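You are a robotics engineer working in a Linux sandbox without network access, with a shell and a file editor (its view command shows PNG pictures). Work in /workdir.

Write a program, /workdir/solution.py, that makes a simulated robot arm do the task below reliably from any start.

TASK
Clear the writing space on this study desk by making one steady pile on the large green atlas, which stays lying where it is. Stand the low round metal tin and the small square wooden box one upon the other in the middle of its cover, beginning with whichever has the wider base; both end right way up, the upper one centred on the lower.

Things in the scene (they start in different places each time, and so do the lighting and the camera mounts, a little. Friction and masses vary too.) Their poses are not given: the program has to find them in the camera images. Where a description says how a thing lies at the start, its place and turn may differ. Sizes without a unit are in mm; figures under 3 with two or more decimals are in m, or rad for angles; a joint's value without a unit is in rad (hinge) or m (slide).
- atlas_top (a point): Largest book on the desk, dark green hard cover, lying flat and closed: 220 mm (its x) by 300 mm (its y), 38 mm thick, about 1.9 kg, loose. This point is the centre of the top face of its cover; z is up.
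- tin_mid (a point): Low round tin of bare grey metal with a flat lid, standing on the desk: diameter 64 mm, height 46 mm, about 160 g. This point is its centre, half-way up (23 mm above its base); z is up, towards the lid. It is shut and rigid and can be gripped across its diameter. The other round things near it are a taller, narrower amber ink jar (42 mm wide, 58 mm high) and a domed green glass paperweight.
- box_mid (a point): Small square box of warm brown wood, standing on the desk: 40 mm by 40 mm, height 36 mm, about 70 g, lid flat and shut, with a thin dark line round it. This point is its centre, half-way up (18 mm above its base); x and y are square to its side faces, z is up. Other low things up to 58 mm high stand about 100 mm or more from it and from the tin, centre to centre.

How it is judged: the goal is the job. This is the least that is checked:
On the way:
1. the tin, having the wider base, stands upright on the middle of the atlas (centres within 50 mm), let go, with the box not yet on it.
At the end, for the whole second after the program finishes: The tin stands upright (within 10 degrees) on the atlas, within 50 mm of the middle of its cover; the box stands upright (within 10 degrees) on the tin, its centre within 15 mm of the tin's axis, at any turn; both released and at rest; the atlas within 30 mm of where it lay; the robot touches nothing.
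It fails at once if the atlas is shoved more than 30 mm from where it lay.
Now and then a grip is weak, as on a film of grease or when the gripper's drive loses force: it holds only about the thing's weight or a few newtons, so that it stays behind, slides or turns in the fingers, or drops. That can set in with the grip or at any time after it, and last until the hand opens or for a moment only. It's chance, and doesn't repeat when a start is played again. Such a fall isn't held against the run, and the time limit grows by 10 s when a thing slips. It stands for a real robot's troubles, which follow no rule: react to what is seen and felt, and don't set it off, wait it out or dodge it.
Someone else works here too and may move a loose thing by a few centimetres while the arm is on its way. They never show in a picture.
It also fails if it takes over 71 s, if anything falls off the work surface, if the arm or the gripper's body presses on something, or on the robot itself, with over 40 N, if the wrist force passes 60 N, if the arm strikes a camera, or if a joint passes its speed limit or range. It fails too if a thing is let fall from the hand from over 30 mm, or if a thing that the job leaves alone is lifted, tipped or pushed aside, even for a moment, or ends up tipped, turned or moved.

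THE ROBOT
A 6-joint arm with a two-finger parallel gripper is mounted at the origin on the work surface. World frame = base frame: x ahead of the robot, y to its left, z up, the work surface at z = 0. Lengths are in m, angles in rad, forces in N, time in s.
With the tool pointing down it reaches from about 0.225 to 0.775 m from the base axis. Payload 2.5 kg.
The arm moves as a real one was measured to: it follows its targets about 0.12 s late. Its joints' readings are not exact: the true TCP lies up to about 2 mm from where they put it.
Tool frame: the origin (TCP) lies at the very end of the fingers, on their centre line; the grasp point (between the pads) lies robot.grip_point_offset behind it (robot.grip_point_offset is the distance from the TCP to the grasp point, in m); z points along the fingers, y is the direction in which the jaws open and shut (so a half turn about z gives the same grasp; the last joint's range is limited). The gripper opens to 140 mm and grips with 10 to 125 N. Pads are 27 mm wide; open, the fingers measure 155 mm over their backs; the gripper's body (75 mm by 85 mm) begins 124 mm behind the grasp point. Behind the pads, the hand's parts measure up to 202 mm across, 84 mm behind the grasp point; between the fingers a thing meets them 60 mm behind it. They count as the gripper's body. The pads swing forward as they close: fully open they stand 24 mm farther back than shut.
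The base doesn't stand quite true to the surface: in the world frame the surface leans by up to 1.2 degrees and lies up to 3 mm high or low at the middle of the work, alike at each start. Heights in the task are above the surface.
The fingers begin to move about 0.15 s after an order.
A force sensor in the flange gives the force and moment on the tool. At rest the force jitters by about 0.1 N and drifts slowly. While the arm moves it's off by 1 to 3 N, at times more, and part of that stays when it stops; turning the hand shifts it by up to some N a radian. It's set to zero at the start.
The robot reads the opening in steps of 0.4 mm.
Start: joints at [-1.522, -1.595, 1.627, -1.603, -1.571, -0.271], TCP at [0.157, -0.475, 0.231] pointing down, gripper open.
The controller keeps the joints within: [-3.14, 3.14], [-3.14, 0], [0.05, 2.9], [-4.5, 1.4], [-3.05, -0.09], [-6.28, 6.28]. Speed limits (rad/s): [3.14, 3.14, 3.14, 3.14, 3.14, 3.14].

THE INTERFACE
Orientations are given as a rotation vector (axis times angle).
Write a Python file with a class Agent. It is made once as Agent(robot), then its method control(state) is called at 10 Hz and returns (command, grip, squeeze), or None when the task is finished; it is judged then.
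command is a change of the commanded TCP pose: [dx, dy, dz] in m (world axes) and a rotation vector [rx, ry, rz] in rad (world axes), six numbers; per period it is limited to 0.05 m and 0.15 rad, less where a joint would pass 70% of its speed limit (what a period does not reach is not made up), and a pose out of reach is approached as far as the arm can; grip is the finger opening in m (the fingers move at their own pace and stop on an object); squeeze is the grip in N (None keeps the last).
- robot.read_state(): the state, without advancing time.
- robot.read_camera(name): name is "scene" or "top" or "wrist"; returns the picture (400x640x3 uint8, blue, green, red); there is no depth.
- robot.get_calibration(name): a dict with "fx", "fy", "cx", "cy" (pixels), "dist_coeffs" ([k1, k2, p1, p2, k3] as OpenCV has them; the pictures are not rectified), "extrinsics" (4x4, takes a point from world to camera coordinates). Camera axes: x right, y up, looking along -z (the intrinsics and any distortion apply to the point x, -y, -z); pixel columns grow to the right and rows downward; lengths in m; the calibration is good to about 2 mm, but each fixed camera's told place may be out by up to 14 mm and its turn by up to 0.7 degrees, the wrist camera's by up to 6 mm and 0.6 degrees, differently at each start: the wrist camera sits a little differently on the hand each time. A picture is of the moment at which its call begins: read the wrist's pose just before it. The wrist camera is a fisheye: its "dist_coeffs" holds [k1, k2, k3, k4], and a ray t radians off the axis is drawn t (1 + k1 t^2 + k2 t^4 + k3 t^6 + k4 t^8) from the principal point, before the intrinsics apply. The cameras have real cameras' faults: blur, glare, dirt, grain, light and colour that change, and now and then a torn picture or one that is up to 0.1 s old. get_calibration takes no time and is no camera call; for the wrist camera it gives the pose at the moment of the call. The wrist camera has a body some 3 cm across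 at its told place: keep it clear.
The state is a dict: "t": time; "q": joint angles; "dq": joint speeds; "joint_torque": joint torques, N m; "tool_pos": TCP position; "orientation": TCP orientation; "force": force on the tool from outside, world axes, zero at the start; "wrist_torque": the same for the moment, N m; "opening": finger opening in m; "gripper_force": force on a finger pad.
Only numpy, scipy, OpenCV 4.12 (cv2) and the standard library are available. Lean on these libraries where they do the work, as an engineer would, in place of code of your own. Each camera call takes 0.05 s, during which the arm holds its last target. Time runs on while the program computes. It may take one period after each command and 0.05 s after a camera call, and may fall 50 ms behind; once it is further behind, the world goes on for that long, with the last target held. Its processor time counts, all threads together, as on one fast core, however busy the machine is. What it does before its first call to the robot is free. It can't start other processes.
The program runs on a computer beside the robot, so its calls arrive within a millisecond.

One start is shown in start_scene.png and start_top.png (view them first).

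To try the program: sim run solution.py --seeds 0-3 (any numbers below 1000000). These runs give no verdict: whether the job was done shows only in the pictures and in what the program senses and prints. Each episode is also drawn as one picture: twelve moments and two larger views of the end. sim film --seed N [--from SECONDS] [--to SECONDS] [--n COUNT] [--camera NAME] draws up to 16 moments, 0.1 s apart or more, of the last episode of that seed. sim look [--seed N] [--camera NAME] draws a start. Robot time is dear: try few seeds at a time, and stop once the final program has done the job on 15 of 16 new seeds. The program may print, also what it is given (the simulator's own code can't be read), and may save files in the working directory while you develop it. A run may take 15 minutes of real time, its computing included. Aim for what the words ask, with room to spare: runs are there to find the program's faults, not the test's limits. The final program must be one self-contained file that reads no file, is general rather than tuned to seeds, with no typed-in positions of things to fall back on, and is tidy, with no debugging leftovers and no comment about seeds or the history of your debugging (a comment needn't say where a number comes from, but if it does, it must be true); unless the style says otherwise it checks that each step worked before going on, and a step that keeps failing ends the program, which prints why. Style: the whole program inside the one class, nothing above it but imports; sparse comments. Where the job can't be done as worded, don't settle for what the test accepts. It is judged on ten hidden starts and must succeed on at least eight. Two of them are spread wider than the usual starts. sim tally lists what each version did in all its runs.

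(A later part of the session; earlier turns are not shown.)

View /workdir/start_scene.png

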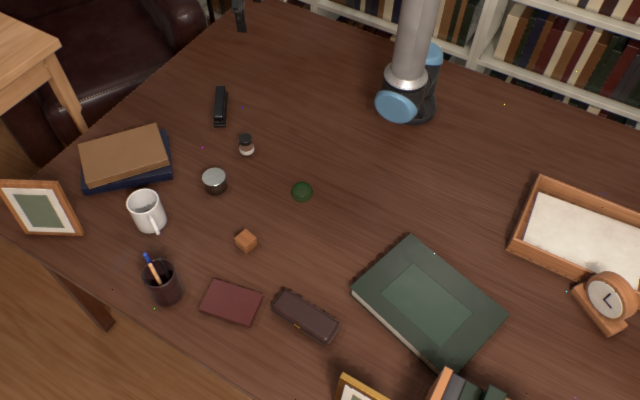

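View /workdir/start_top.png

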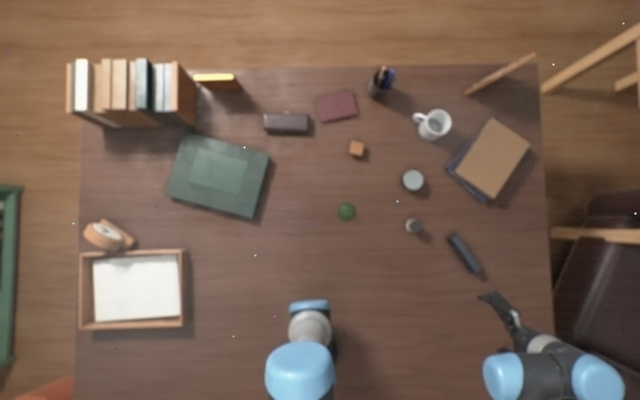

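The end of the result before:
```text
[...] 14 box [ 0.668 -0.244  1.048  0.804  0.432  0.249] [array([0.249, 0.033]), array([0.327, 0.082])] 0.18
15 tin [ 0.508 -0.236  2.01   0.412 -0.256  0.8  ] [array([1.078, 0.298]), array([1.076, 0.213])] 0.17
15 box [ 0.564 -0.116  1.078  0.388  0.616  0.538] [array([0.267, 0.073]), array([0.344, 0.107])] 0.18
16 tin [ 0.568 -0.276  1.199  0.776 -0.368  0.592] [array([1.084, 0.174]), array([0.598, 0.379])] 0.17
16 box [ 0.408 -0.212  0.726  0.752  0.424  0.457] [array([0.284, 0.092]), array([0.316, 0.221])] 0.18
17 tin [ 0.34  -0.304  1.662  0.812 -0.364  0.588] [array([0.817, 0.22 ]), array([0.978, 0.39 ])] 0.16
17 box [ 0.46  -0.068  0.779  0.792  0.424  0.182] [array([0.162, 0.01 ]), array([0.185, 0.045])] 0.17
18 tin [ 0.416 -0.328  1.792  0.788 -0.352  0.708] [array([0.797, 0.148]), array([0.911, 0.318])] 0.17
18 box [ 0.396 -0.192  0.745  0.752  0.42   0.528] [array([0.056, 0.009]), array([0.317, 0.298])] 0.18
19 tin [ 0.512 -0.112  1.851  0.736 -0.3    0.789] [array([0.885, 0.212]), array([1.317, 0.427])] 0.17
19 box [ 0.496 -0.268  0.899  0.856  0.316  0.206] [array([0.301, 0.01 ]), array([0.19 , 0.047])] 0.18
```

```bash
cd /workdir; cat > solution.py <<'E'
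from types import SimpleNamespace

import cv2
import numpy as np
from scipy.spatial.transform import Rotation


class Agent:
    """Stacks the tin on the atlas and the box on the tin.

    The fixed cameras find things roughly and the wrist camera measures them. The job is a
    generator that yields one command per period. The hand always points down; its yaw is the
    heading of the tool's x axis, the side on which the wrist camera sits.
    """

    PERIOD = 0.1
    REACH = (0.24, 0.77)
    FULL_OPEN = 0.14
    JAW_SLACK = 0.032
    SQUEEZE = 30.0
    GRASP_HEIGHT = 0.011
    CLUTTER_HEIGHT = 0.058
    HOVER = 0.11
    CAMERA_LEAD = 0.078
    GOOD_FIT = 0.3
    TRIES = 5

    class Failed(Exception):
        pass

    def __init__(self, robot):
        cv2.setNumThreads(1)
        self.robot = robot
        self.atlas = self.thing("atlas", 0.220, 0.300, 0.038)
        self.tin = self.thing("tin", 0.064, 0.064, 0.046)
        self.box = self.thing("box", 0.040, 0.040, 0.036)
        self.grip = self.FULL_OPEN
        self.camera_shift = None
        self.job = self.run()

    @staticmethod
    def thing(name, width, length, height):
        return SimpleNamespace(name=name, width=width, length=length, height=height,
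                               xy=None, yaw=0.0, base=0.0)

    def control(self, state):
        self.state = state
        try:
            return next(self.job, None)
        except self.Failed as why:
            print(f"Giving up: {why}")
            return None

    def say(self, text):
        print(f"{self.state['t']:5.1f} s  {text}")

    # The job

    def run(self):
        self.pos, self.yaw = self.hand_pose()
        self.home = self.pos.copy(), self.yaw
        views = self.fixed_views()
        self.spot_atlas(views)
        for thing in (self.tin, self.box):
            thing.xy = self.spot(thing, views)[0]
        yield from self.stack(self.tin, self.atlas, 0.012)
        yield from self.stack(self.box, self.tin, 0.006)
        self.say("the pile stands")

    def stack(self, thing, support, tolerance):
        for attempt in range(self.TRIES + 1):
            view = yield from self.find(thing)
            if thing.base == self.top(support):
                self.measure(support, view, 0.03)
                error = np.linalg.norm(thing.xy - support.xy)
                self.say(f"{thing.name} is on the {support.name}, {error * 1000:.0f} mm off centre")
                if error < tolerance * (1 + attempt / self.TRIES):
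                    return
            if attempt < self.TRIES and (yield from self.pick(thing, view)):
                yield from self.place(thing, support)
        raise self.Failed(f"the {thing.name} is not on the {support.name} after {self.TRIES} tries")

    def find(self, thing):
        """Measures the thing from straight above, searching the desk anew if it is not there."""
        view = yield from self.inspect(thing, thing.xy)
        if view:
            return view
        self.say(f"{thing.name} is not where expected; searching")
        yield from self.move(self.home[0][:2], self.home[0][2], self.home[1])
        for xy in self.spot(thing, self.fixed_views()):
            view = yield from self.inspect(thing, xy)
            if view:
                return view
        raise self.Failed(f"cannot find the {thing.name} standing upright")

    def inspect(self, thing, xy):
        height = max(self.HOVER, self.top(self.tin) + 0.03, self.top(self.box) + 0.03)
        yield from self.rise(height)
        self.grip = self.FULL_OPEN
        yield from self.camera_over(xy, height)
        for _ in range(2):
            view = self.wrist_view()
            found = self.search(thing, view, xy)
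            if found and np.linalg.norm(thing.xy - xy) > 0.035:
                yield from self.camera_over(thing.xy, height)
                view = self.wrist_view()
                found = self.search(thing, view, thing.xy)
            if found:
                return view
            yield from self.hold(1)
        return None

    def pick(self, thing, view):
        yaw = self.clearest_yaw(thing, view)
        self.grip = thing.width + self.JAW_SLACK
        if self.camera_shift is None:
            yield from self.calibrate(thing, view, yaw)
        seen = thing.xy.copy()
        yield from self.move(seen, self.pos[2], yaw, settle=False)
        yield from self.move(seen, self.top(thing) + 0.012)
        if not self.measure(thing, self.wrist_view(), 0.06) or np.linalg.norm(thing.xy - seen) > 0.012:
            self.say(f"{thing.name} has moved; looking again")
            return False
        yield from self.move(thing.xy, self.pos[2], settle=False)
        if not (yield from self.descend(thing.base + self.GRASP_HEIGHT)):
            self.say(f"the fingers met something beside the {thing.name}")
            return False
        yield from self.set_grip(0.0)
        if abs(self.state["opening"] - thing.width) > 0.006:
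            self.say(f"bad grip on the {thing.name}: {self.state['opening'] * 1000:.0f} mm")
            yield from self.set_grip(thing.width + self.JAW_SLACK)
            return False
        self.lid_in_hand = self.locate_in_hand(thing)
        return True

    def place(self, thing, support):
        # High enough even if the thing slides down to the fingertips.
        height = max(self.CLUTTER_HEIGHT, self.top(support)) + thing.height + 0.008
        yield from self.move(self.pos[:2], height, carrying=thing, settle=False)
        yield from self.camera_over(support.xy, height, carrying=thing)
        if self.lost(thing):
            self.say(f"{thing.name} slipped out of the fingers")
            return
        for _ in range(3):
            view = self.wrist_view()
            if self.measure(support, view, 0.07):
                break
            yield from self.hold(1)
        else:
            self.say(f"no clear view of the {support.name}; going by its last place")
        slide = self.slide_in_hand(thing)
        yield from self.move(support.xy, height, carrying=thing, settle=False)
        level = self.top(support) + self.GRASP_HEIGHT
        yield from self.move(support.xy, min(height, level + 0.014 + slide), speed=0.12, carrying=thing)
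        if self.lost(thing):
            self.say(f"{thing.name} slipped out of the fingers")
            return
        yield from self.touch_down(self.top(support) - 0.002)
        yield from self.set_grip(thing.width + self.JAW_SLACK)
        thing.xy, thing.base = self.pos[:2].copy(), self.top(support)

    def lost(self, thing):
        return self.state["opening"] < 0.5 * thing.width

    def locate_in_hand(self, thing):
        """Where the lid appears in the hand's frame, supposing it is at the height of a fresh grip."""
        fit = self.fit(thing, self.wrist_view(), self.pos[:2], self.pos[2] - self.GRASP_HEIGHT, 0.025,
                       np.array([self.yaw]))
        return self.turn(-self.yaw) @ (fit.xy - self.pos[:2]) if fit.score > 0.2 else None

    def slide_in_hand(self, thing):
        """How much lower than at the grip the thing may be hanging."""
        now = self.locate_in_hand(thing)
        if now is not None and self.lid_in_hand is not None and np.linalg.norm(now - self.lid_in_hand) < 0.002:
            return 0.0
        self.say(f"{thing.name} may have slid in the fingers")
        return thing.height - self.GRASP_HEIGHT

    def calibrate(self, thing, view, yaw):
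        """Finds the wrist camera's mounting error from how a still thing seems to move as the hand turns."""
        centre = thing.xy.copy()
        sweep = np.copysign(1.7, self.yaw - yaw)
        rows, seen = [], []
        for step in (None, 1.0, 0.5, 0.0):
            if step is not None:
                yield from self.move(centre, self.pos[2], yaw + step * sweep)
                view = self.wrist_view()
            fit = self.fit(thing, view, centre, thing.base, 0.03)
            slope = (fit.xy - view.eye[:2]) / (view.eye[2] - self.top(thing))
            rows.append(np.c_[np.eye(2), -self.turn(view.yaw), -slope])
            seen.append(fit.xy)
        rows, seen = np.vstack(rows), np.hstack(seen)
        solution = np.linalg.lstsq(rows, seen, rcond=None)[0]
        if np.abs(rows @ solution - seen).max() < 0.002 and np.linalg.norm(solution[2:4]) < 0.014:
            thing.xy, self.camera_shift = solution[:2], solution[2:]
        else:
            self.say("the views disagree; the wrist camera stays uncorrected for now")

    # Motion

    def hand_pose(self):
        x_axis = Rotation.from_rotvec(self.state["orientation"]).as_matrix()[:, 0]
        return np.array(self.state["tool_pos"]), np.arctan2(x_axis[1], x_axis[0])

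    def step(self, pos, yaw):
        command = np.r_[pos - self.pos, 0.0, 0.0, yaw - self.yaw]
        self.pos, self.yaw = np.array(pos), yaw
        yield command, self.grip, self.SQUEEZE

    def hold(self, periods):
        for _ in range(periods):
            yield from self.step(self.pos, self.yaw)

    def move(self, xy, z, yaw=None, speed=0.36, settle=True, carrying=None):
        """Straight eased move. It breaks off if the carried thing is lost, noting where."""
        radius = np.linalg.norm(xy)
        goal = np.r_[xy * np.clip(radius, *self.REACH) / radius, z]
        start, start_yaw = self.pos, self.yaw
        turn = 0.0 if yaw is None else yaw - start_yaw
        distance = np.linalg.norm(goal - start)
        if carrying:
            speed = min(speed, 0.28)
        seconds = max(1.5 * distance / speed, 1.5 * abs(turn) / 1.45, np.sqrt(6 * distance / 1.5))
        periods = int(np.ceil(seconds / self.PERIOD - 0.1))
        for u in np.arange(1, periods + 1) / max(periods, 1):
            if carrying:
                if self.lost(carrying):
                    return
                carrying.xy = np.array(self.state["tool_pos"][:2])
            share = u * u * (3 - 2 * u)
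            yield from self.step(start + share * (goal - start), start_yaw + share * turn)
        if settle:
            yield from self.hold(3)
            actual, actual_yaw = self.hand_pose()
            yaw_error = self.wrap(actual_yaw - self.yaw)
            if np.linalg.norm(actual - self.pos) > 0.004 or abs(yaw_error) > 0.03:
                # The controller cut a command short: start again from where the hand is.
                yield from self.hold(2)
                self.pos, actual_yaw = self.hand_pose()
                self.yaw += self.wrap(actual_yaw - self.yaw)
                yield from self.move(xy, z, start_yaw + turn, 0.15, False, carrying)
                yield from self.hold(3)

    def rise(self, z):
        if self.pos[2] < z:
            yield from self.move(self.pos[:2], z, settle=False)

    def camera_over(self, xy, z, carrying=None):
        bearing = np.arctan2(xy[1], xy[0])
        yield from self.move(xy - self.CAMERA_LEAD * self.turn(bearing)[:, 0], z, bearing, carrying=carrying)

    def set_grip(self, opening):
        self.grip = opening
        yield from self.hold(3)
        for _ in range(20):
            before = self.state["opening"]
            yield from self.hold(1)
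            if abs(self.state["opening"] - before) < 0.0005:
                break

    def descend(self, z):
        """Lowers the open hand; backs off and returns False if the fingers meet something."""
        start, rest = self.pos, self.state["force"][2]
        while self.pos[2] > z + 1e-6:
            yield from self.step(np.r_[self.pos[:2], max(z, self.pos[2] - 0.005)], self.yaw)
            if self.state["force"][2] - rest > 9.0:
                yield from self.step(self.state["tool_pos"] + np.array([0, 0, 0.005]), self.yaw)
                yield from self.move(start[:2], start[2], settle=False)
                return False
        yield from self.hold(1)
        return True

    def touch_down(self, floor):
        """Creeps down until the support takes the load, then eases off."""
        rest = self.state["force"][2]
        while self.pos[2] > floor:
            if self.state["force"][2] - rest > 4.0:
                yield from self.step(np.r_[self.pos[:2], self.state["tool_pos"][2]], self.yaw)
                yield from self.hold(1)
                if self.state["force"][2] - rest > 3.0:
                    return
            yield from self.step(self.pos - [0, 0, 0.0015], self.yaw)

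    # Geometry

    @staticmethod
    def top(thing):
        return thing.base + thing.height

    @staticmethod
    def wrap(angle):
        return (angle + np.pi) % (2 * np.pi) - np.pi

    @staticmethod
    def turn(angle):
        return np.array([[np.cos(angle), -np.sin(angle)], [np.sin(angle), np.cos(angle)]])

    @staticmethod
    def grid(half, cell):
        """Offsets of a square grid; columns run along x and rows along y."""
        ticks = np.arange(-round(half / cell), round(half / cell) + 1) * cell
        return np.stack(np.meshgrid(ticks, ticks), -1)

    def level_under(self, thing, xy):
        if thing is self.box and self.tin.base and np.linalg.norm(xy - self.tin.xy) < self.tin.width / 2:
            return self.top(self.tin)
        local = np.abs((xy - self.atlas.xy) @ self.turn(self.atlas.yaw))
        on_atlas = local[0] < self.atlas.width / 2 and local[1] < self.atlas.length / 2
        return self.atlas.height if on_atlas else 0.0

    # Pictures

    def take_view(self, name, count):
        calibration = self.robot.get_calibration(name)
        frames = [self.robot.read_camera(name) for _ in range(count)]
        pose = np.linalg.inv(calibration["extrinsics"])
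        return SimpleNamespace(name=name, calibration=calibration, eye=pose[:3, 3], axes=pose[:3, :3],
                               image=self.median(frames), yaw=self.yaw)

    @staticmethod
    def median(frames):
        """Of three frames, against grain and torn pictures."""
        a, b, c = frames
        return np.maximum(np.minimum(a, b), np.minimum(np.maximum(a, b), c))

    def fixed_views(self):
        return [self.take_view(name, 3) for name in ("top", "scene")]

    def wrist_view(self):
        view = self.take_view("wrist", 3)
        if self.camera_shift is not None:
            view.eye = view.eye + np.r_[self.turn(self.yaw) @ self.camera_shift[:2], self.camera_shift[2]]
        return view

    @staticmethod
    def plan(view, points, z):
        """The picture resampled at a grid of points in the level plane at height z."""
        cal = view.calibration
        matrix = np.array([[cal["fx"], 0, cal["cx"]], [0, cal["fy"], cal["cy"]], [0, 0, 1]])
        world = np.dstack([points, np.full(points.shape[:2], z)])
        rays = ((world - view.eye) @ view.axes * [1, -1, -1]).reshape(-1, 1, 3)
        coeffs = np.array(cal["dist_coeffs"], float)
        if view.name == "wrist":
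            pixels = cv2.fisheye.distortPoints(rays[..., :2] / rays[..., 2:], matrix, coeffs)
        else:
            pixels = cv2.projectPoints(rays, np.zeros(3), np.zeros(3), matrix, coeffs)[0]
        pixels = pixels.reshape(points.shape).astype(np.float32)
        image = cv2.remap(view.image, pixels, None, cv2.INTER_CUBIC, borderMode=cv2.BORDER_REPLICATE)
        return image.astype(np.float32) + 10

    # Rough places, from the fixed cameras

    @staticmethod
    def desk_grid(cell):
        return np.stack(np.meshgrid(np.arange(0.05, 0.95, cell), np.arange(-0.7, 0.7, cell)), -1)

    def spot_atlas(self, views):
        cell = 0.008
        points, offsets = self.desk_grid(cell), self.grid(0.21, cell)
        greens = []
        for view in views:
            image = np.log(self.plan(view, points, self.atlas.height))
            green = image[..., 1] - image[..., 2]
            greens.append(np.clip(green - np.median(green), 0, 0.35))
        green, best = sum(greens), 0.0
        for yaw in np.radians(np.arange(0, 180, 5)):
            outside = (np.abs(offsets @ self.turn(yaw)) - [self.atlas.width / 2, self.atlas.length / 2]).max(-1)
            inner, rim = outside < 0, (outside > 0) & (outside < 0.04)
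            score = cv2.filter2D(green, -1, inner / inner.sum() - rim / rim.sum())
            if score.max() > best:
                best = score.max()
                self.atlas.xy, self.atlas.yaw = points.reshape(-1, 2)[score.argmax()], yaw
        if best < 0.08:
            raise self.Failed("cannot see the atlas")

    def stand_out(self, feature, inner, outer, cell):
        """By how much a patch of radius `inner` exceeds nearly all of the ring at `outer` round it."""
        smooth = cv2.GaussianBlur(feature, (0, 0), 1.0)

        def ring(radius, count):
            shifts = [self.turn(a)[:, 0] * radius / cell for a in np.arange(count) * 2 * np.pi / count]
            return np.array([cv2.warpAffine(smooth, np.c_[np.eye(2), shift], smooth.shape[::-1],
                                            borderMode=cv2.BORDER_REPLICATE) for shift in shifts])

        return np.maximum(np.minimum(smooth, ring(inner, 6).min(0)) - np.sort(ring(outer, 12), 0)[-2], 0)

    def spot(self, thing, views):
        """The likeliest places of the tin or the box, best first."""
        cell = 0.004
        points = self.desk_grid(cell)
        total = 0
        for view in views:
            image = self.plan(view, points, thing.height)
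            blue, green, red = cv2.split(np.log(image))
            if thing is self.tin:
                grey = blue - 0.5 * np.maximum(green - blue, 0) - 0.5 * np.maximum(red - blue, 0)
                score = self.stand_out(grey, 0.019, 0.044, cell)
            else:
                warmth = (image[..., 2] - image[..., 0]) / cv2.blur(image[..., 2], (25, 25))
                score = np.sqrt(self.stand_out(red + green, 0.009, 0.038, cell)
                                * self.stand_out(warmth, 0.009, 0.038, cell))
            # Spread, because the two cameras disagree on places.
            spread = cv2.dilate(np.sqrt(score), cv2.getStructuringElement(cv2.MORPH_ELLIPSE, (9, 9)))
            total = total + cv2.GaussianBlur(spread, (0, 0), 2)
        radius = np.linalg.norm(points, axis=-1)
        total[(radius < self.REACH[0]) | (radius > self.REACH[1] + 0.01)] = 0
        places = []
        for _ in range(3):
            places.append(points.reshape(-1, 2)[total.argmax()])
            total[np.linalg.norm(points - places[-1], axis=-1) < 0.07] = 0
        return places

    # Exact places, from the wrist camera

    def outline(self, thing, yaw, eye):
        """Points and normals of the edges seen from `eye`, given relative to the lid's centre."""
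        if thing is self.tin:
            angles = np.linspace(0, 2 * np.pi, 160, endpoint=False)
            normals = np.c_[np.cos(angles), np.sin(angles)]
            points = normals * thing.width / 2
        else:
            normals = np.repeat([[1, 0], [0, 1], [-1, 0], [0, -1]], 60, axis=0)
            along = np.tile(np.linspace(-0.9, 0.9, 60), 4)[:, None] * normals[:, ::-1]
            points = ((normals + along) * [thing.width / 2, thing.length / 2]) @ self.turn(yaw).T
            normals = normals @ self.turn(yaw).T
        facing = ((eye[:2] - points) * normals).sum(1) > 0.015
        feet = points[facing] + (eye[:2] - points[facing]) * thing.height / (eye[2] + thing.height)
        weights = np.r_[np.ones(len(points)), np.full(len(feet), 0.5)]
        return np.vstack([points, feet]), np.vstack([normals, normals[facing]]), weights / weights.sum()

    def colour_fits(self, thing, image, cell):
        """Where a lid centred there would have a possible colour."""
        size = round(0.5 * thing.width / cell)
        blue, green, red = cv2.split(np.log(cv2.blur(image, (size, size))))
        if thing is self.tin:
            return (green - (red + blue) / 2 < 0.15) & (red - blue < 0.35)
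        if thing is self.box:
            return (red - blue > 0.04) & (red - green > -0.02)
        return np.ones(red.shape, bool)

    def fit(self, thing, view, centre, base, reach, yaws=None):
        """Matches the thing's outline to the picture's edges within `reach` of `centre`."""
        cell = 0.002 if thing is self.atlas else 0.001
        if thing is self.tin:
            yaws = np.zeros(1)
        elif yaws is None:
            yaws = np.radians(np.arange(0, 90, 5)) if thing is self.box else thing.yaw + np.arange(-6, 7) * 0.025
        half = round((np.hypot(thing.width, thing.length) / 2 + 0.02) / cell)
        offsets = self.grid(reach + half * cell, cell)
        image = self.plan(view, centre + offsets, base + thing.height)
        smooth = cv2.GaussianBlur(np.log(image), (0, 0), 1.2)
        gx, gy = (cv2.Sobel(smooth, -1, *order, scale=1 / 8) for order in ((1, 0), (0, 1)))
        strength = np.sqrt((gx * gx + gy * gy).sum(-1))
        scale = 1 / ((strength + 1e-6) * (cv2.dilate(strength, np.ones((5, 5))) + 0.04))
        # Doubled gradient angles, so that an edge counts whichever side is the brighter.
        field = np.dstack([(gx * gx - gy * gy).sum(-1) * scale, 2 * (gx * gy).sum(-1) * scale])
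        inner = np.s_[half:-half, half:-half]
        allowed = self.colour_fits(thing, image, cell)[inner] & (np.linalg.norm(offsets[inner], axis=-1) < reach)
        scores = []
        for yaw in yaws:
            points, normals, weights = self.outline(thing, yaw, view.eye - np.r_[centre, base + thing.height])
            columns, rows = np.clip(np.round(points / cell).astype(int) + half, 0, 2 * half).T
            template = np.zeros((2 * half + 1, 2 * half + 1, 2), np.float32)
            doubled = np.c_[normals[:, 0] ** 2 - normals[:, 1] ** 2, 2 * normals.prod(1)]
            np.add.at(template, (rows, columns), doubled * weights[:, None])
            scores.append(cv2.matchTemplate(field, template, cv2.TM_CCORR) * allowed)
        scores = np.array(scores)
        k, row, column = np.unravel_index(scores.argmax(), scores.shape)
        near = np.linalg.norm(offsets[inner] - offsets[inner][row, column], axis=-1) < 2.5 * cell
        weights = np.maximum(scores[k] - 0.85 * scores.max(), 0)[near] + 1e-9
        xy = centre + np.average(offsets[inner][near], axis=0, weights=weights)
        return SimpleNamespace(xy=xy, yaw=yaws[k], base=base, score=scores.max())

    def accept(self, thing, fit):
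        if fit.score > self.GOOD_FIT:
            thing.xy, thing.yaw, thing.base = fit.xy, fit.yaw, fit.base
        return fit.score > self.GOOD_FIT

    def measure(self, thing, view, reach):
        return self.accept(thing, self.fit(thing, view, thing.xy, thing.base, reach))

    def search(self, thing, view, centre):
        """Looks for the thing on each level where it could be standing near `centre`."""
        reach = 0.085
        nearby = centre + self.grid(reach, 0.017).reshape(-1, 2)
        fits = [self.fit(thing, view, centre, level, reach)
                for level in {self.level_under(thing, xy) for xy in nearby}]
        fits = [fit for fit in fits if self.level_under(thing, fit.xy) == fit.base]
        return bool(fits) and self.accept(thing, max(fits, key=lambda fit: fit.score))

    def clearest_yaw(self, thing, view):
        """The hand's yaw that leaves the fingers the most room from whatever is not bare desk."""
        offsets = self.grid(0.12, 0.003)
        image = np.log(cv2.GaussianBlur(self.plan(view, thing.xy + offsets, thing.base + 0.025), (0, 0), 1))
        radius = np.linalg.norm(offsets, axis=-1)
        around = (radius > 0.72 * thing.width) & (radius < 0.12)
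        change = image - np.median(image[around], axis=0)
        light = change.mean(-1)
        hue = np.linalg.norm(change - light[..., None], axis=-1)
        # Mere darkness counts for little, as it is mostly shadow.
        clutter = np.clip(np.maximum.reduce([hue / 0.2, light / 0.5, -light / 1.5]), 0, 1) ** 3 * around
        bearing = np.arctan2(thing.xy[1], thing.xy[0])
        yaws = np.arange(36) * np.pi / 36 if thing is self.tin else thing.yaw + np.array([0, np.pi / 2])
        yaws = bearing + self.wrap(2 * (yaws - bearing)) / 2

        def cost(yaw):
            local = np.abs(offsets @ self.turn(yaw))
            finger = [0.014, (thing.width + self.JAW_SLACK) / 2 + 0.012]
            gap = np.linalg.norm(np.maximum(local - finger, 0), axis=-1)
            return (clutter * np.exp(-gap / 0.015)).sum() + 0.3 * abs(yaw - bearing)

        return min(yaws, key=cost)
E
cat > tail.py <<'E'

import pickle, hashlib, time
_Base = Agent
class Agent(_Base):
    DROP = None
    def __init__(s, r):
        super().__init__(r); s.fits=[]; s.trace=[]; s.views=[]; s.yaws=[]
        s.id=hashlib.md5(r.get_calibration('top')['extrinsics'].tobytes()).hexdigest()[:6]
    def take_view(s,n,c):
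        v=super().take_view(n,c); v.t=s.state['t']; s.views.append(v); return v
    def fit(s,thing,view,centre,base,reach,yaws=None):
        t=time.process_time(); f=super().fit(thing,view,centre,base,reach,yaws)
        s.fits.append((thing.name,thing.yaw,view,np.array(centre),base,reach,yaws,f))
        if VERB: print(f"      fit {view.t:.1f} {thing.name} base {base:.3f} r {reach} -> {np.round(f.xy*1000,1)} {np.degrees(f.yaw):.0f} s={f.score:.2f} cpu {time.process_time()-t:.2f}")
        return f
    def clearest_yaw(s,thing,view):
        y=super().clearest_yaw(thing,view); s.yaws.append((thing.name,thing.xy.copy(),thing.yaw,thing.base,view,y)); return y
    def touch_down(s,*a):
        z=s.pos[2]; r=yield from super().touch_down(*a); print(f"      touch from {z:.4f} at {s.state['tool_pos'].round(4)} f {s.state['force'].round(1)}"); return r
    def control(s,st):
        o=super().control(st)
        s.trace.append(np.r_[st['t'],st['tool_pos'],s.pos,st['force'],st['opening'],st['gripper_force'],s.grip])
        if o is None or st['t']>68:
            print('id',s.id,'shift',None if s.camera_shift is None else (s.camera_shift*1000).round(1))
            s.fixed_views()
            pickle.dump((s.fits,np.array(s.trace),s.views,s.yaws),open(f'data/run_{s.id}.pk','wb'))
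        return o
E
cat > dev.sh <<'E'
(cat solution.py; echo "VERB=${V:-0}"; cat tail.py; cat ${X:-/dev/null}) > dev.py; sim run dev.py --seeds $1
E
V=1 sh dev.sh 1
```

```text
seed 1: ran (36.34 s, 0.49 s of it while the program computed)
  peaks (forces smoothed over 0.04 s; joint_speed as a share of its limit): {'wrist_N': 31.0, 'joint_speed': 0.44}
  printed:
          fit 2.8 tin base 0.000 r 0.085 -> [ 517.1 -189.1] 0 s=0.84 cpu 0.03
          fit 2.8 tin base 0.000 r 0.03 -> [ 517.1 -189.1] 0 s=0.84 cpu 0.01
          fit 4.2 tin base 0.000 r 0.03 -> [ 521.5 -190. ] 0 s=0.74 cpu 0.01
          fit 5.6 tin base 0.000 r 0.03 -> [ 516.5 -189.3] 0 s=0.76 cpu 0.01
          fit 6.9 tin base 0.000 r 0.03 -> [ 512.7 -192.5] 0 s=0.77 cpu 0.01
          fit 8.1 tin base 0.000 r 0.06 -> [ 517.9 -195.5] 0 s=0.72 cpu 0.02
          fit 9.8 tin base 0.000 r 0.025 -> [ 518.4 -195.9] 0 s=0.67 cpu 0.01
          fit 13.3 atlas base 0.000 r 0.07 -> [489.9 247.1] 157 s=0.34 cpu 0.11
          fit 13.3 tin base 0.101 r 0.025 -> [428.9 215.8] 0 s=0.56 cpu 0.01
          touch from 0.0630 at [0.4905 0.2473 0.045 ] f [1.7 6.4 4.1]
          fit 18.8 tin base 0.038 r 0.085 -> [490.3 247.4] 0 s=0.70 cpu 0.03
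          fit 18.8 tin base 0.000 r 0.085 -> [484.4 248.1] 0 s=0.35 cpu 0.03
          fit 18.8 atlas base 0.000 r 0.03 -> [490.  247.8] 157 s=0.41 cpu 0.08
     18.8 s  tin is on the atlas, 0 mm off centre
          fit 21.3 box base 0.000 r 0.085 -> [ 506.7 -332.8] 30 s=0.78 cpu 0.16
          fit 23.6 box base 0.000 r 0.06 -> [ 505.5 -333.9] 30 s=0.71 cpu 0.12
          fit 25.1 box base 0.000 r 0.025 -> [ 505.8 -334.4] 30 s=0.66 cpu 0.01
          fit 29.3 tin base 0.038 r 0.07 -> [490.1 247.7] 0 s=0.72 cpu 0.03
          fit 29.3 box base 0.117 r 0.025 -> [420.7 212.2] 27 s=0.53 cpu 0.01
          touch from 0.1090 at [0.4907 0.2479 0.0893] f [1.2 6.  4.3]
          fit 34.4 box base 0.038 r 0.085 -> [486.7 251.3] 30 s=0.36 cpu 0.15
          fit 34.4 box base 0.000 r 0.085 -> [481.9 254.9] 30 s=0.30 cpu 0.16
          fit 34.4 box base 0.084 r 0.085 -> [491.7 248.7] 30 s=0.43 cpu 0.16
          fit 34.4 tin base 0.038 r 0.03 -> [502.4 248. ] 0 s=0.22 cpu 0.02
     34.4 s  box is on the tin, 2 mm off centre
     34.4 s  the pile stands
    id b14c9b shift [ 3.  -4.7 -3. ]
seed 1 drawn, picture: /workdir/pics/film_22_1.png
1 run
```

```bash
cd /workdir; cat > show.py <<'E'
import sys,pickle,cv2,numpy as np
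from solution import Agent
A=Agent(None); tiles=[]
for id in sys.argv[1:]:
  fits,tr,views,yaws=pickle.load(open(f'data/run_{id}.pk','rb'))
  for name,ty,view,c,base,reach,ys,f in fits:
    th=getattr(A,name); th.yaw=ty; f=A.fit(th,view,c,base,reach,ys)
    h=.22 if name=='atlas' else .08; cell=h/120
    im=(A.plan(view,f.xy+A.grid(h,cell),base+th.height)-10).astype('u1')
    p,n,w=A.outline(th,f.yaw,view.eye-np.r_[f.xy,base+th.height])
    for q in p[::6]: im[tuple((np.round(q/cell).astype(int)+120).clip(0,240)[::-1])]=(255,0,255)
    cv2.putText(im,f'{view.t:.1f} {name} {base:.3f} {f.score:.2f}',(2,12),0,.45,(0,255,255)); tiles.append(im)
while len(tiles)%7: tiles.append(tiles[0]*0)
cv2.imwrite('m.png',np.vstack([np.hstack(tiles[i:i+7]) for i in range(0,len(tiles),7)]))
E
python3 show.py b14c9b; python3 -c "
import pickle,numpy as np
np.set_printoptions(precision=4,suppress=True,linewidth=200,threshold=100000)
tr=pickle.load(open('data/run_b14c9b.pk','rb'))[1]
for a,b in((8,10.5),(14.5,18),(31,33)): print(tr[(tr[:,0]>a)&(tr[:,0]<b)][:,[0,3,6,7,8,9,10,11,12]])"
```

View /workdir/m.png

View /workdir/pics/film_22_1.png

```text
[[ 8.0667  0.058   0.058   0.8725  5.3718  0.4666  0.0959  0.      0.096 ]
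 [ 8.3167  0.058   0.053   0.7489  5.1058  0.5381  0.0959  0.      0.096 ]
 [ 8.4167  0.0572  0.048   0.7727  5.4667  1.2437  0.0959  0.      0.096 ]
 [ 8.5167  0.0535  0.043   0.1023  5.6714  0.6217  0.0959  0.      0.096 ]
 [ 8.6167  0.0487  0.038   0.4314  6.0631 -0.0878  0.0959  0.      0.096 ]
 [ 8.7167  0.0437  0.033   0.3214  5.5836 -0.0612  0.0959  0.      0.096 ]
 [ 8.8167  0.0387  0.028   0.4439  5.042   0.5984  0.0959  0.      0.096 ]
 [ 8.9167  0.0337  0.023  -0.3451  5.7019  0.073   0.0959  0.      0.096 ]
 [ 9.0167  0.0287  0.018   0.6175  4.9138 -0.3195  0.0959  0.      0.096 ]
 [ 9.1167  0.0237  0.013   0.3077  5.028   0.6261  0.0959  0.      0.096 ]
 [ 9.2167  0.0187  0.011   0.7391  5.7019  0.8118  0.0959  0.      0.096 ]
 [ 9.3167  0.0142  0.011   0.4207  6.095  -0.1198  0.0959  0.      0.096 ]
 [ 9.4167  0.0117  0.011   0.4023  5.6753 -0.2398  0.0959  0.      0.    ]
 [ 9.5167  0.0111  0.011   0.709   5.4324  0.2974  0.0959  0.      0.    ]
 [ 9.6167  0.011   0.011   0.7663  5.6213  0.2471  0.0862  0.      0.    ]
 [ 9.7167  0.0111  0.011  -3.5568  9.1136 13.7755  0.0627 28.3354  0.    ]
 [ 9.8167  0.0113  0.0166  0.4201  5.8711  3.78    0.0627 31.5309  0.    ]
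 [10.0667  0.0119  0.031   0.713   5.6128 -2.5641  0.0627 31.2446  0.    ]
 [10.1667  0.0172  0.0508  0.6793  5.7902 -2.6403  0.0627 31.2397  0.    ]
 [10.2667  0.03    0.0722  1.3169  4.8073 -2.4502  0.0627 31.2379  0.    ]
 [10.3667  0.0483  0.092   1.021   5.1645 -2.1412  0.0627 31.2349  0.    ]
 [10.4667  0.0688  0.1064  0.9422  5.4693 -2.153   0.0627 31.2318  0.    ]]
[[14.5667  0.0936  0.0727  0.2293  5.8647 -1.9479  0.0627 31.2194  0.    ]
 [14.6667  0.0836  0.0657  0.7372  5.4798 -1.6691  0.0627 31.2209  0.    ]
 [14.7667  0.0744  0.063   0.3995  5.6892 -2.482   0.0627 31.2211  0.    ]
 [14.8667  0.0673  0.063   0.1822  5.6285 -2.3275  0.0627 31.224   0.    ]
 [14.9667  0.0639  0.063   0.2487  5.3295 -1.9649  0.0627 31.2237  0.    ]
 [15.0667  0.063   0.063   0.481   5.2993 -1.7039  0.0627 31.2206  0.    ]
 [15.1667  0.0628  0.0615  0.2836  5.0585 -1.6231  0.0627 31.22    0.    ]
 [15.2667  0.0626  0.06    0.2274  5.4971 -1.5692  0.0627 31.2197  0.    ]
 [15.3667  0.0615  0.0585  0.7821  4.9254 -1.3586  0.0627 31.22    0.    ]
 [15.4667  0.06    0.057   0.6414  5.0222 -1.7464  0.0627 31.22    0.    ]
 [15.5667  0.0585  0.0555  0.4324  5.4589 -2.1919  0.0627 31.2204  0.    ]
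 [15.6667  0.057   0.054   0.158   5.4236 -2.0778  0.0627 31.2208  0.    ]
 [15.7667  0.0555  0.0525  0.3984  6.1187 -2.2936  0.0627 31.2204  0.    ]
 [15.8667  0.054   0.051  -0.0711  5.2511 -1.9022  0.0627 31.2206  0.    ]
 [15.9667  0.0525  0.0495  0.0035  5.5603 -1.6371  0.0627 31.2202  0.    ]
 [16.0667  0.051   0.048  -0.15    5.2617 -1.8011  0.0627 31.2212  0.    ]
 [16.1667  0.0495  0.0465  0.3831  5.6395 -1.483   0.0627 31.2208  0.    ]
 [16.2667  0.048   0.045   0.1211  6.04   -1.7345  0.0627 31.2208  0.    ]
 [16.3667  0.0465  0.0435  0.2778  5.239  -1.6641  0.0627 31.2201  0.    ]
 [16.4667  0.045   0.042  -0.0429  5.1733  0.6264  0.0627 31.4882  0.    ]
 [16.5667  0.0447  0.0447 -7.6587  2.7477 26.2224  0.0627 33.2719  0.    ]
 [16.6667  0.0447  0.0447 -6.1373  3.554  23.9893  0.0627 33.1124  0.    ]
 [16.7667  0.045   0.0447  1.699   6.3955  4.1382  0.0627 31.5832  0.096 ]
 [16.8667  0.045   0.0447  1.8512  6.2657  2.9545  0.0627 31.5132  0.096 ]
 [16.9667  0.0447  0.0447  0.086   5.4831  0.5859  0.0727  0.      0.096 ]
 [17.0667  0.0447  0.0447 -0.0166  5.4699  0.3399  0.0951  0.      0.096 ]
 [17.1667  0.0447  0.0447 -0.0348  5.3013  0.3534  0.0959  0.      0.096 ]
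 [17.2667  0.0446  0.0498  0.1816  5.5963  0.356   0.0959  0.      0.096 ]
 [17.3667  0.0454  0.0626  0.7028  5.3477 -0.9772  0.0959  0.      0.096 ]
 [17.4667  0.0505  0.0793  1.095   5.6476 -1.0044  0.0959  0.      0.096 ]
 [17.5667  0.0618  0.096   0.3359  5.8007 -1.1392  0.0959  0.      0.096 ]
 [17.6667  0.0772  0.1089  0.4487  5.5009 -0.4681  0.0959  0.      0.096 ]
 [17.7667  0.0931  0.114  -0.1078  5.755   0.4041  0.0959  0.      0.096 ]
 [17.8667  0.1057  0.114   1.4292  5.5934  0.9623  0.0959  0.      0.14  ]
 [17.9667  0.1121  0.114   1.256   6.144   0.1746  0.0959  0.      0.14  ]]
[[31.0667  0.1061  0.103   0.6936  5.6473 -0.6187  0.0392 29.8536  0.    ]
 [31.1667  0.1047  0.1015  0.3396  5.63   -0.5614  0.0392 29.8545  0.    ]
 [31.2667  0.1031  0.1     0.6472  5.4487 -0.3123  0.0392 29.854   0.    ]
 [31.3667  0.1016  0.0985  0.5889  5.6161 -0.2563  0.0392 29.8543  0.    ]
 [31.4667  0.1001  0.097   0.4311  5.3917 -0.2639  0.0392 29.8545  0.    ]
 [31.5667  0.0986  0.0955  0.2087  5.3832 -0.443   0.0392 29.8544  0.    ]
 [31.6667  0.0971  0.094   0.3176  5.6231 -0.8832  0.0392 29.8545  0.    ]
 [31.7667  0.0956  0.0925  0.5044  5.4355 -0.8864  0.0392 29.8542  0.    ]
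 [31.8667  0.0941  0.091   0.085   5.7182 -0.115   0.0392 29.8544  0.    ]
 [31.9667  0.0926  0.0895  0.3756  6.1368 -0.5284  0.0392 29.8547  0.    ]
 [32.0667  0.0911  0.088   0.689   5.6227 -0.5803  0.0392 29.8542  0.    ]
 [32.1667  0.0896  0.0865  0.33    5.7507 -0.3136  0.0392 29.8549  0.    ]
 [32.2667  0.089   0.089  -3.7015  4.1207 20.5618  0.0392 31.6478  0.    ]
 [32.3667  0.089   0.089  -2.4951  4.8078 18.5983  0.0392 31.5111  0.    ]
 [32.4667  0.0893  0.089   1.2251  5.9876  4.2819  0.0392 30.144   0.072 ]
 [32.5667  0.0893  0.089   0.9482  5.7725  2.9068  0.0392 30.0549  0.072 ]
 [32.6667  0.0891  0.089   0.35    5.5535  0.3791  0.0489  0.      0.072 ]
 [32.7667  0.089   0.089   0.0864  5.665   0.6094  0.0712  0.      0.072 ]
 [32.8667  0.089   0.089   0.4782  5.6605  0.403   0.072   0.      0.072 ]
 [32.9667  0.089   0.0954  0.2037  5.3902  0.7318  0.072   0.      0.072 ]]
```

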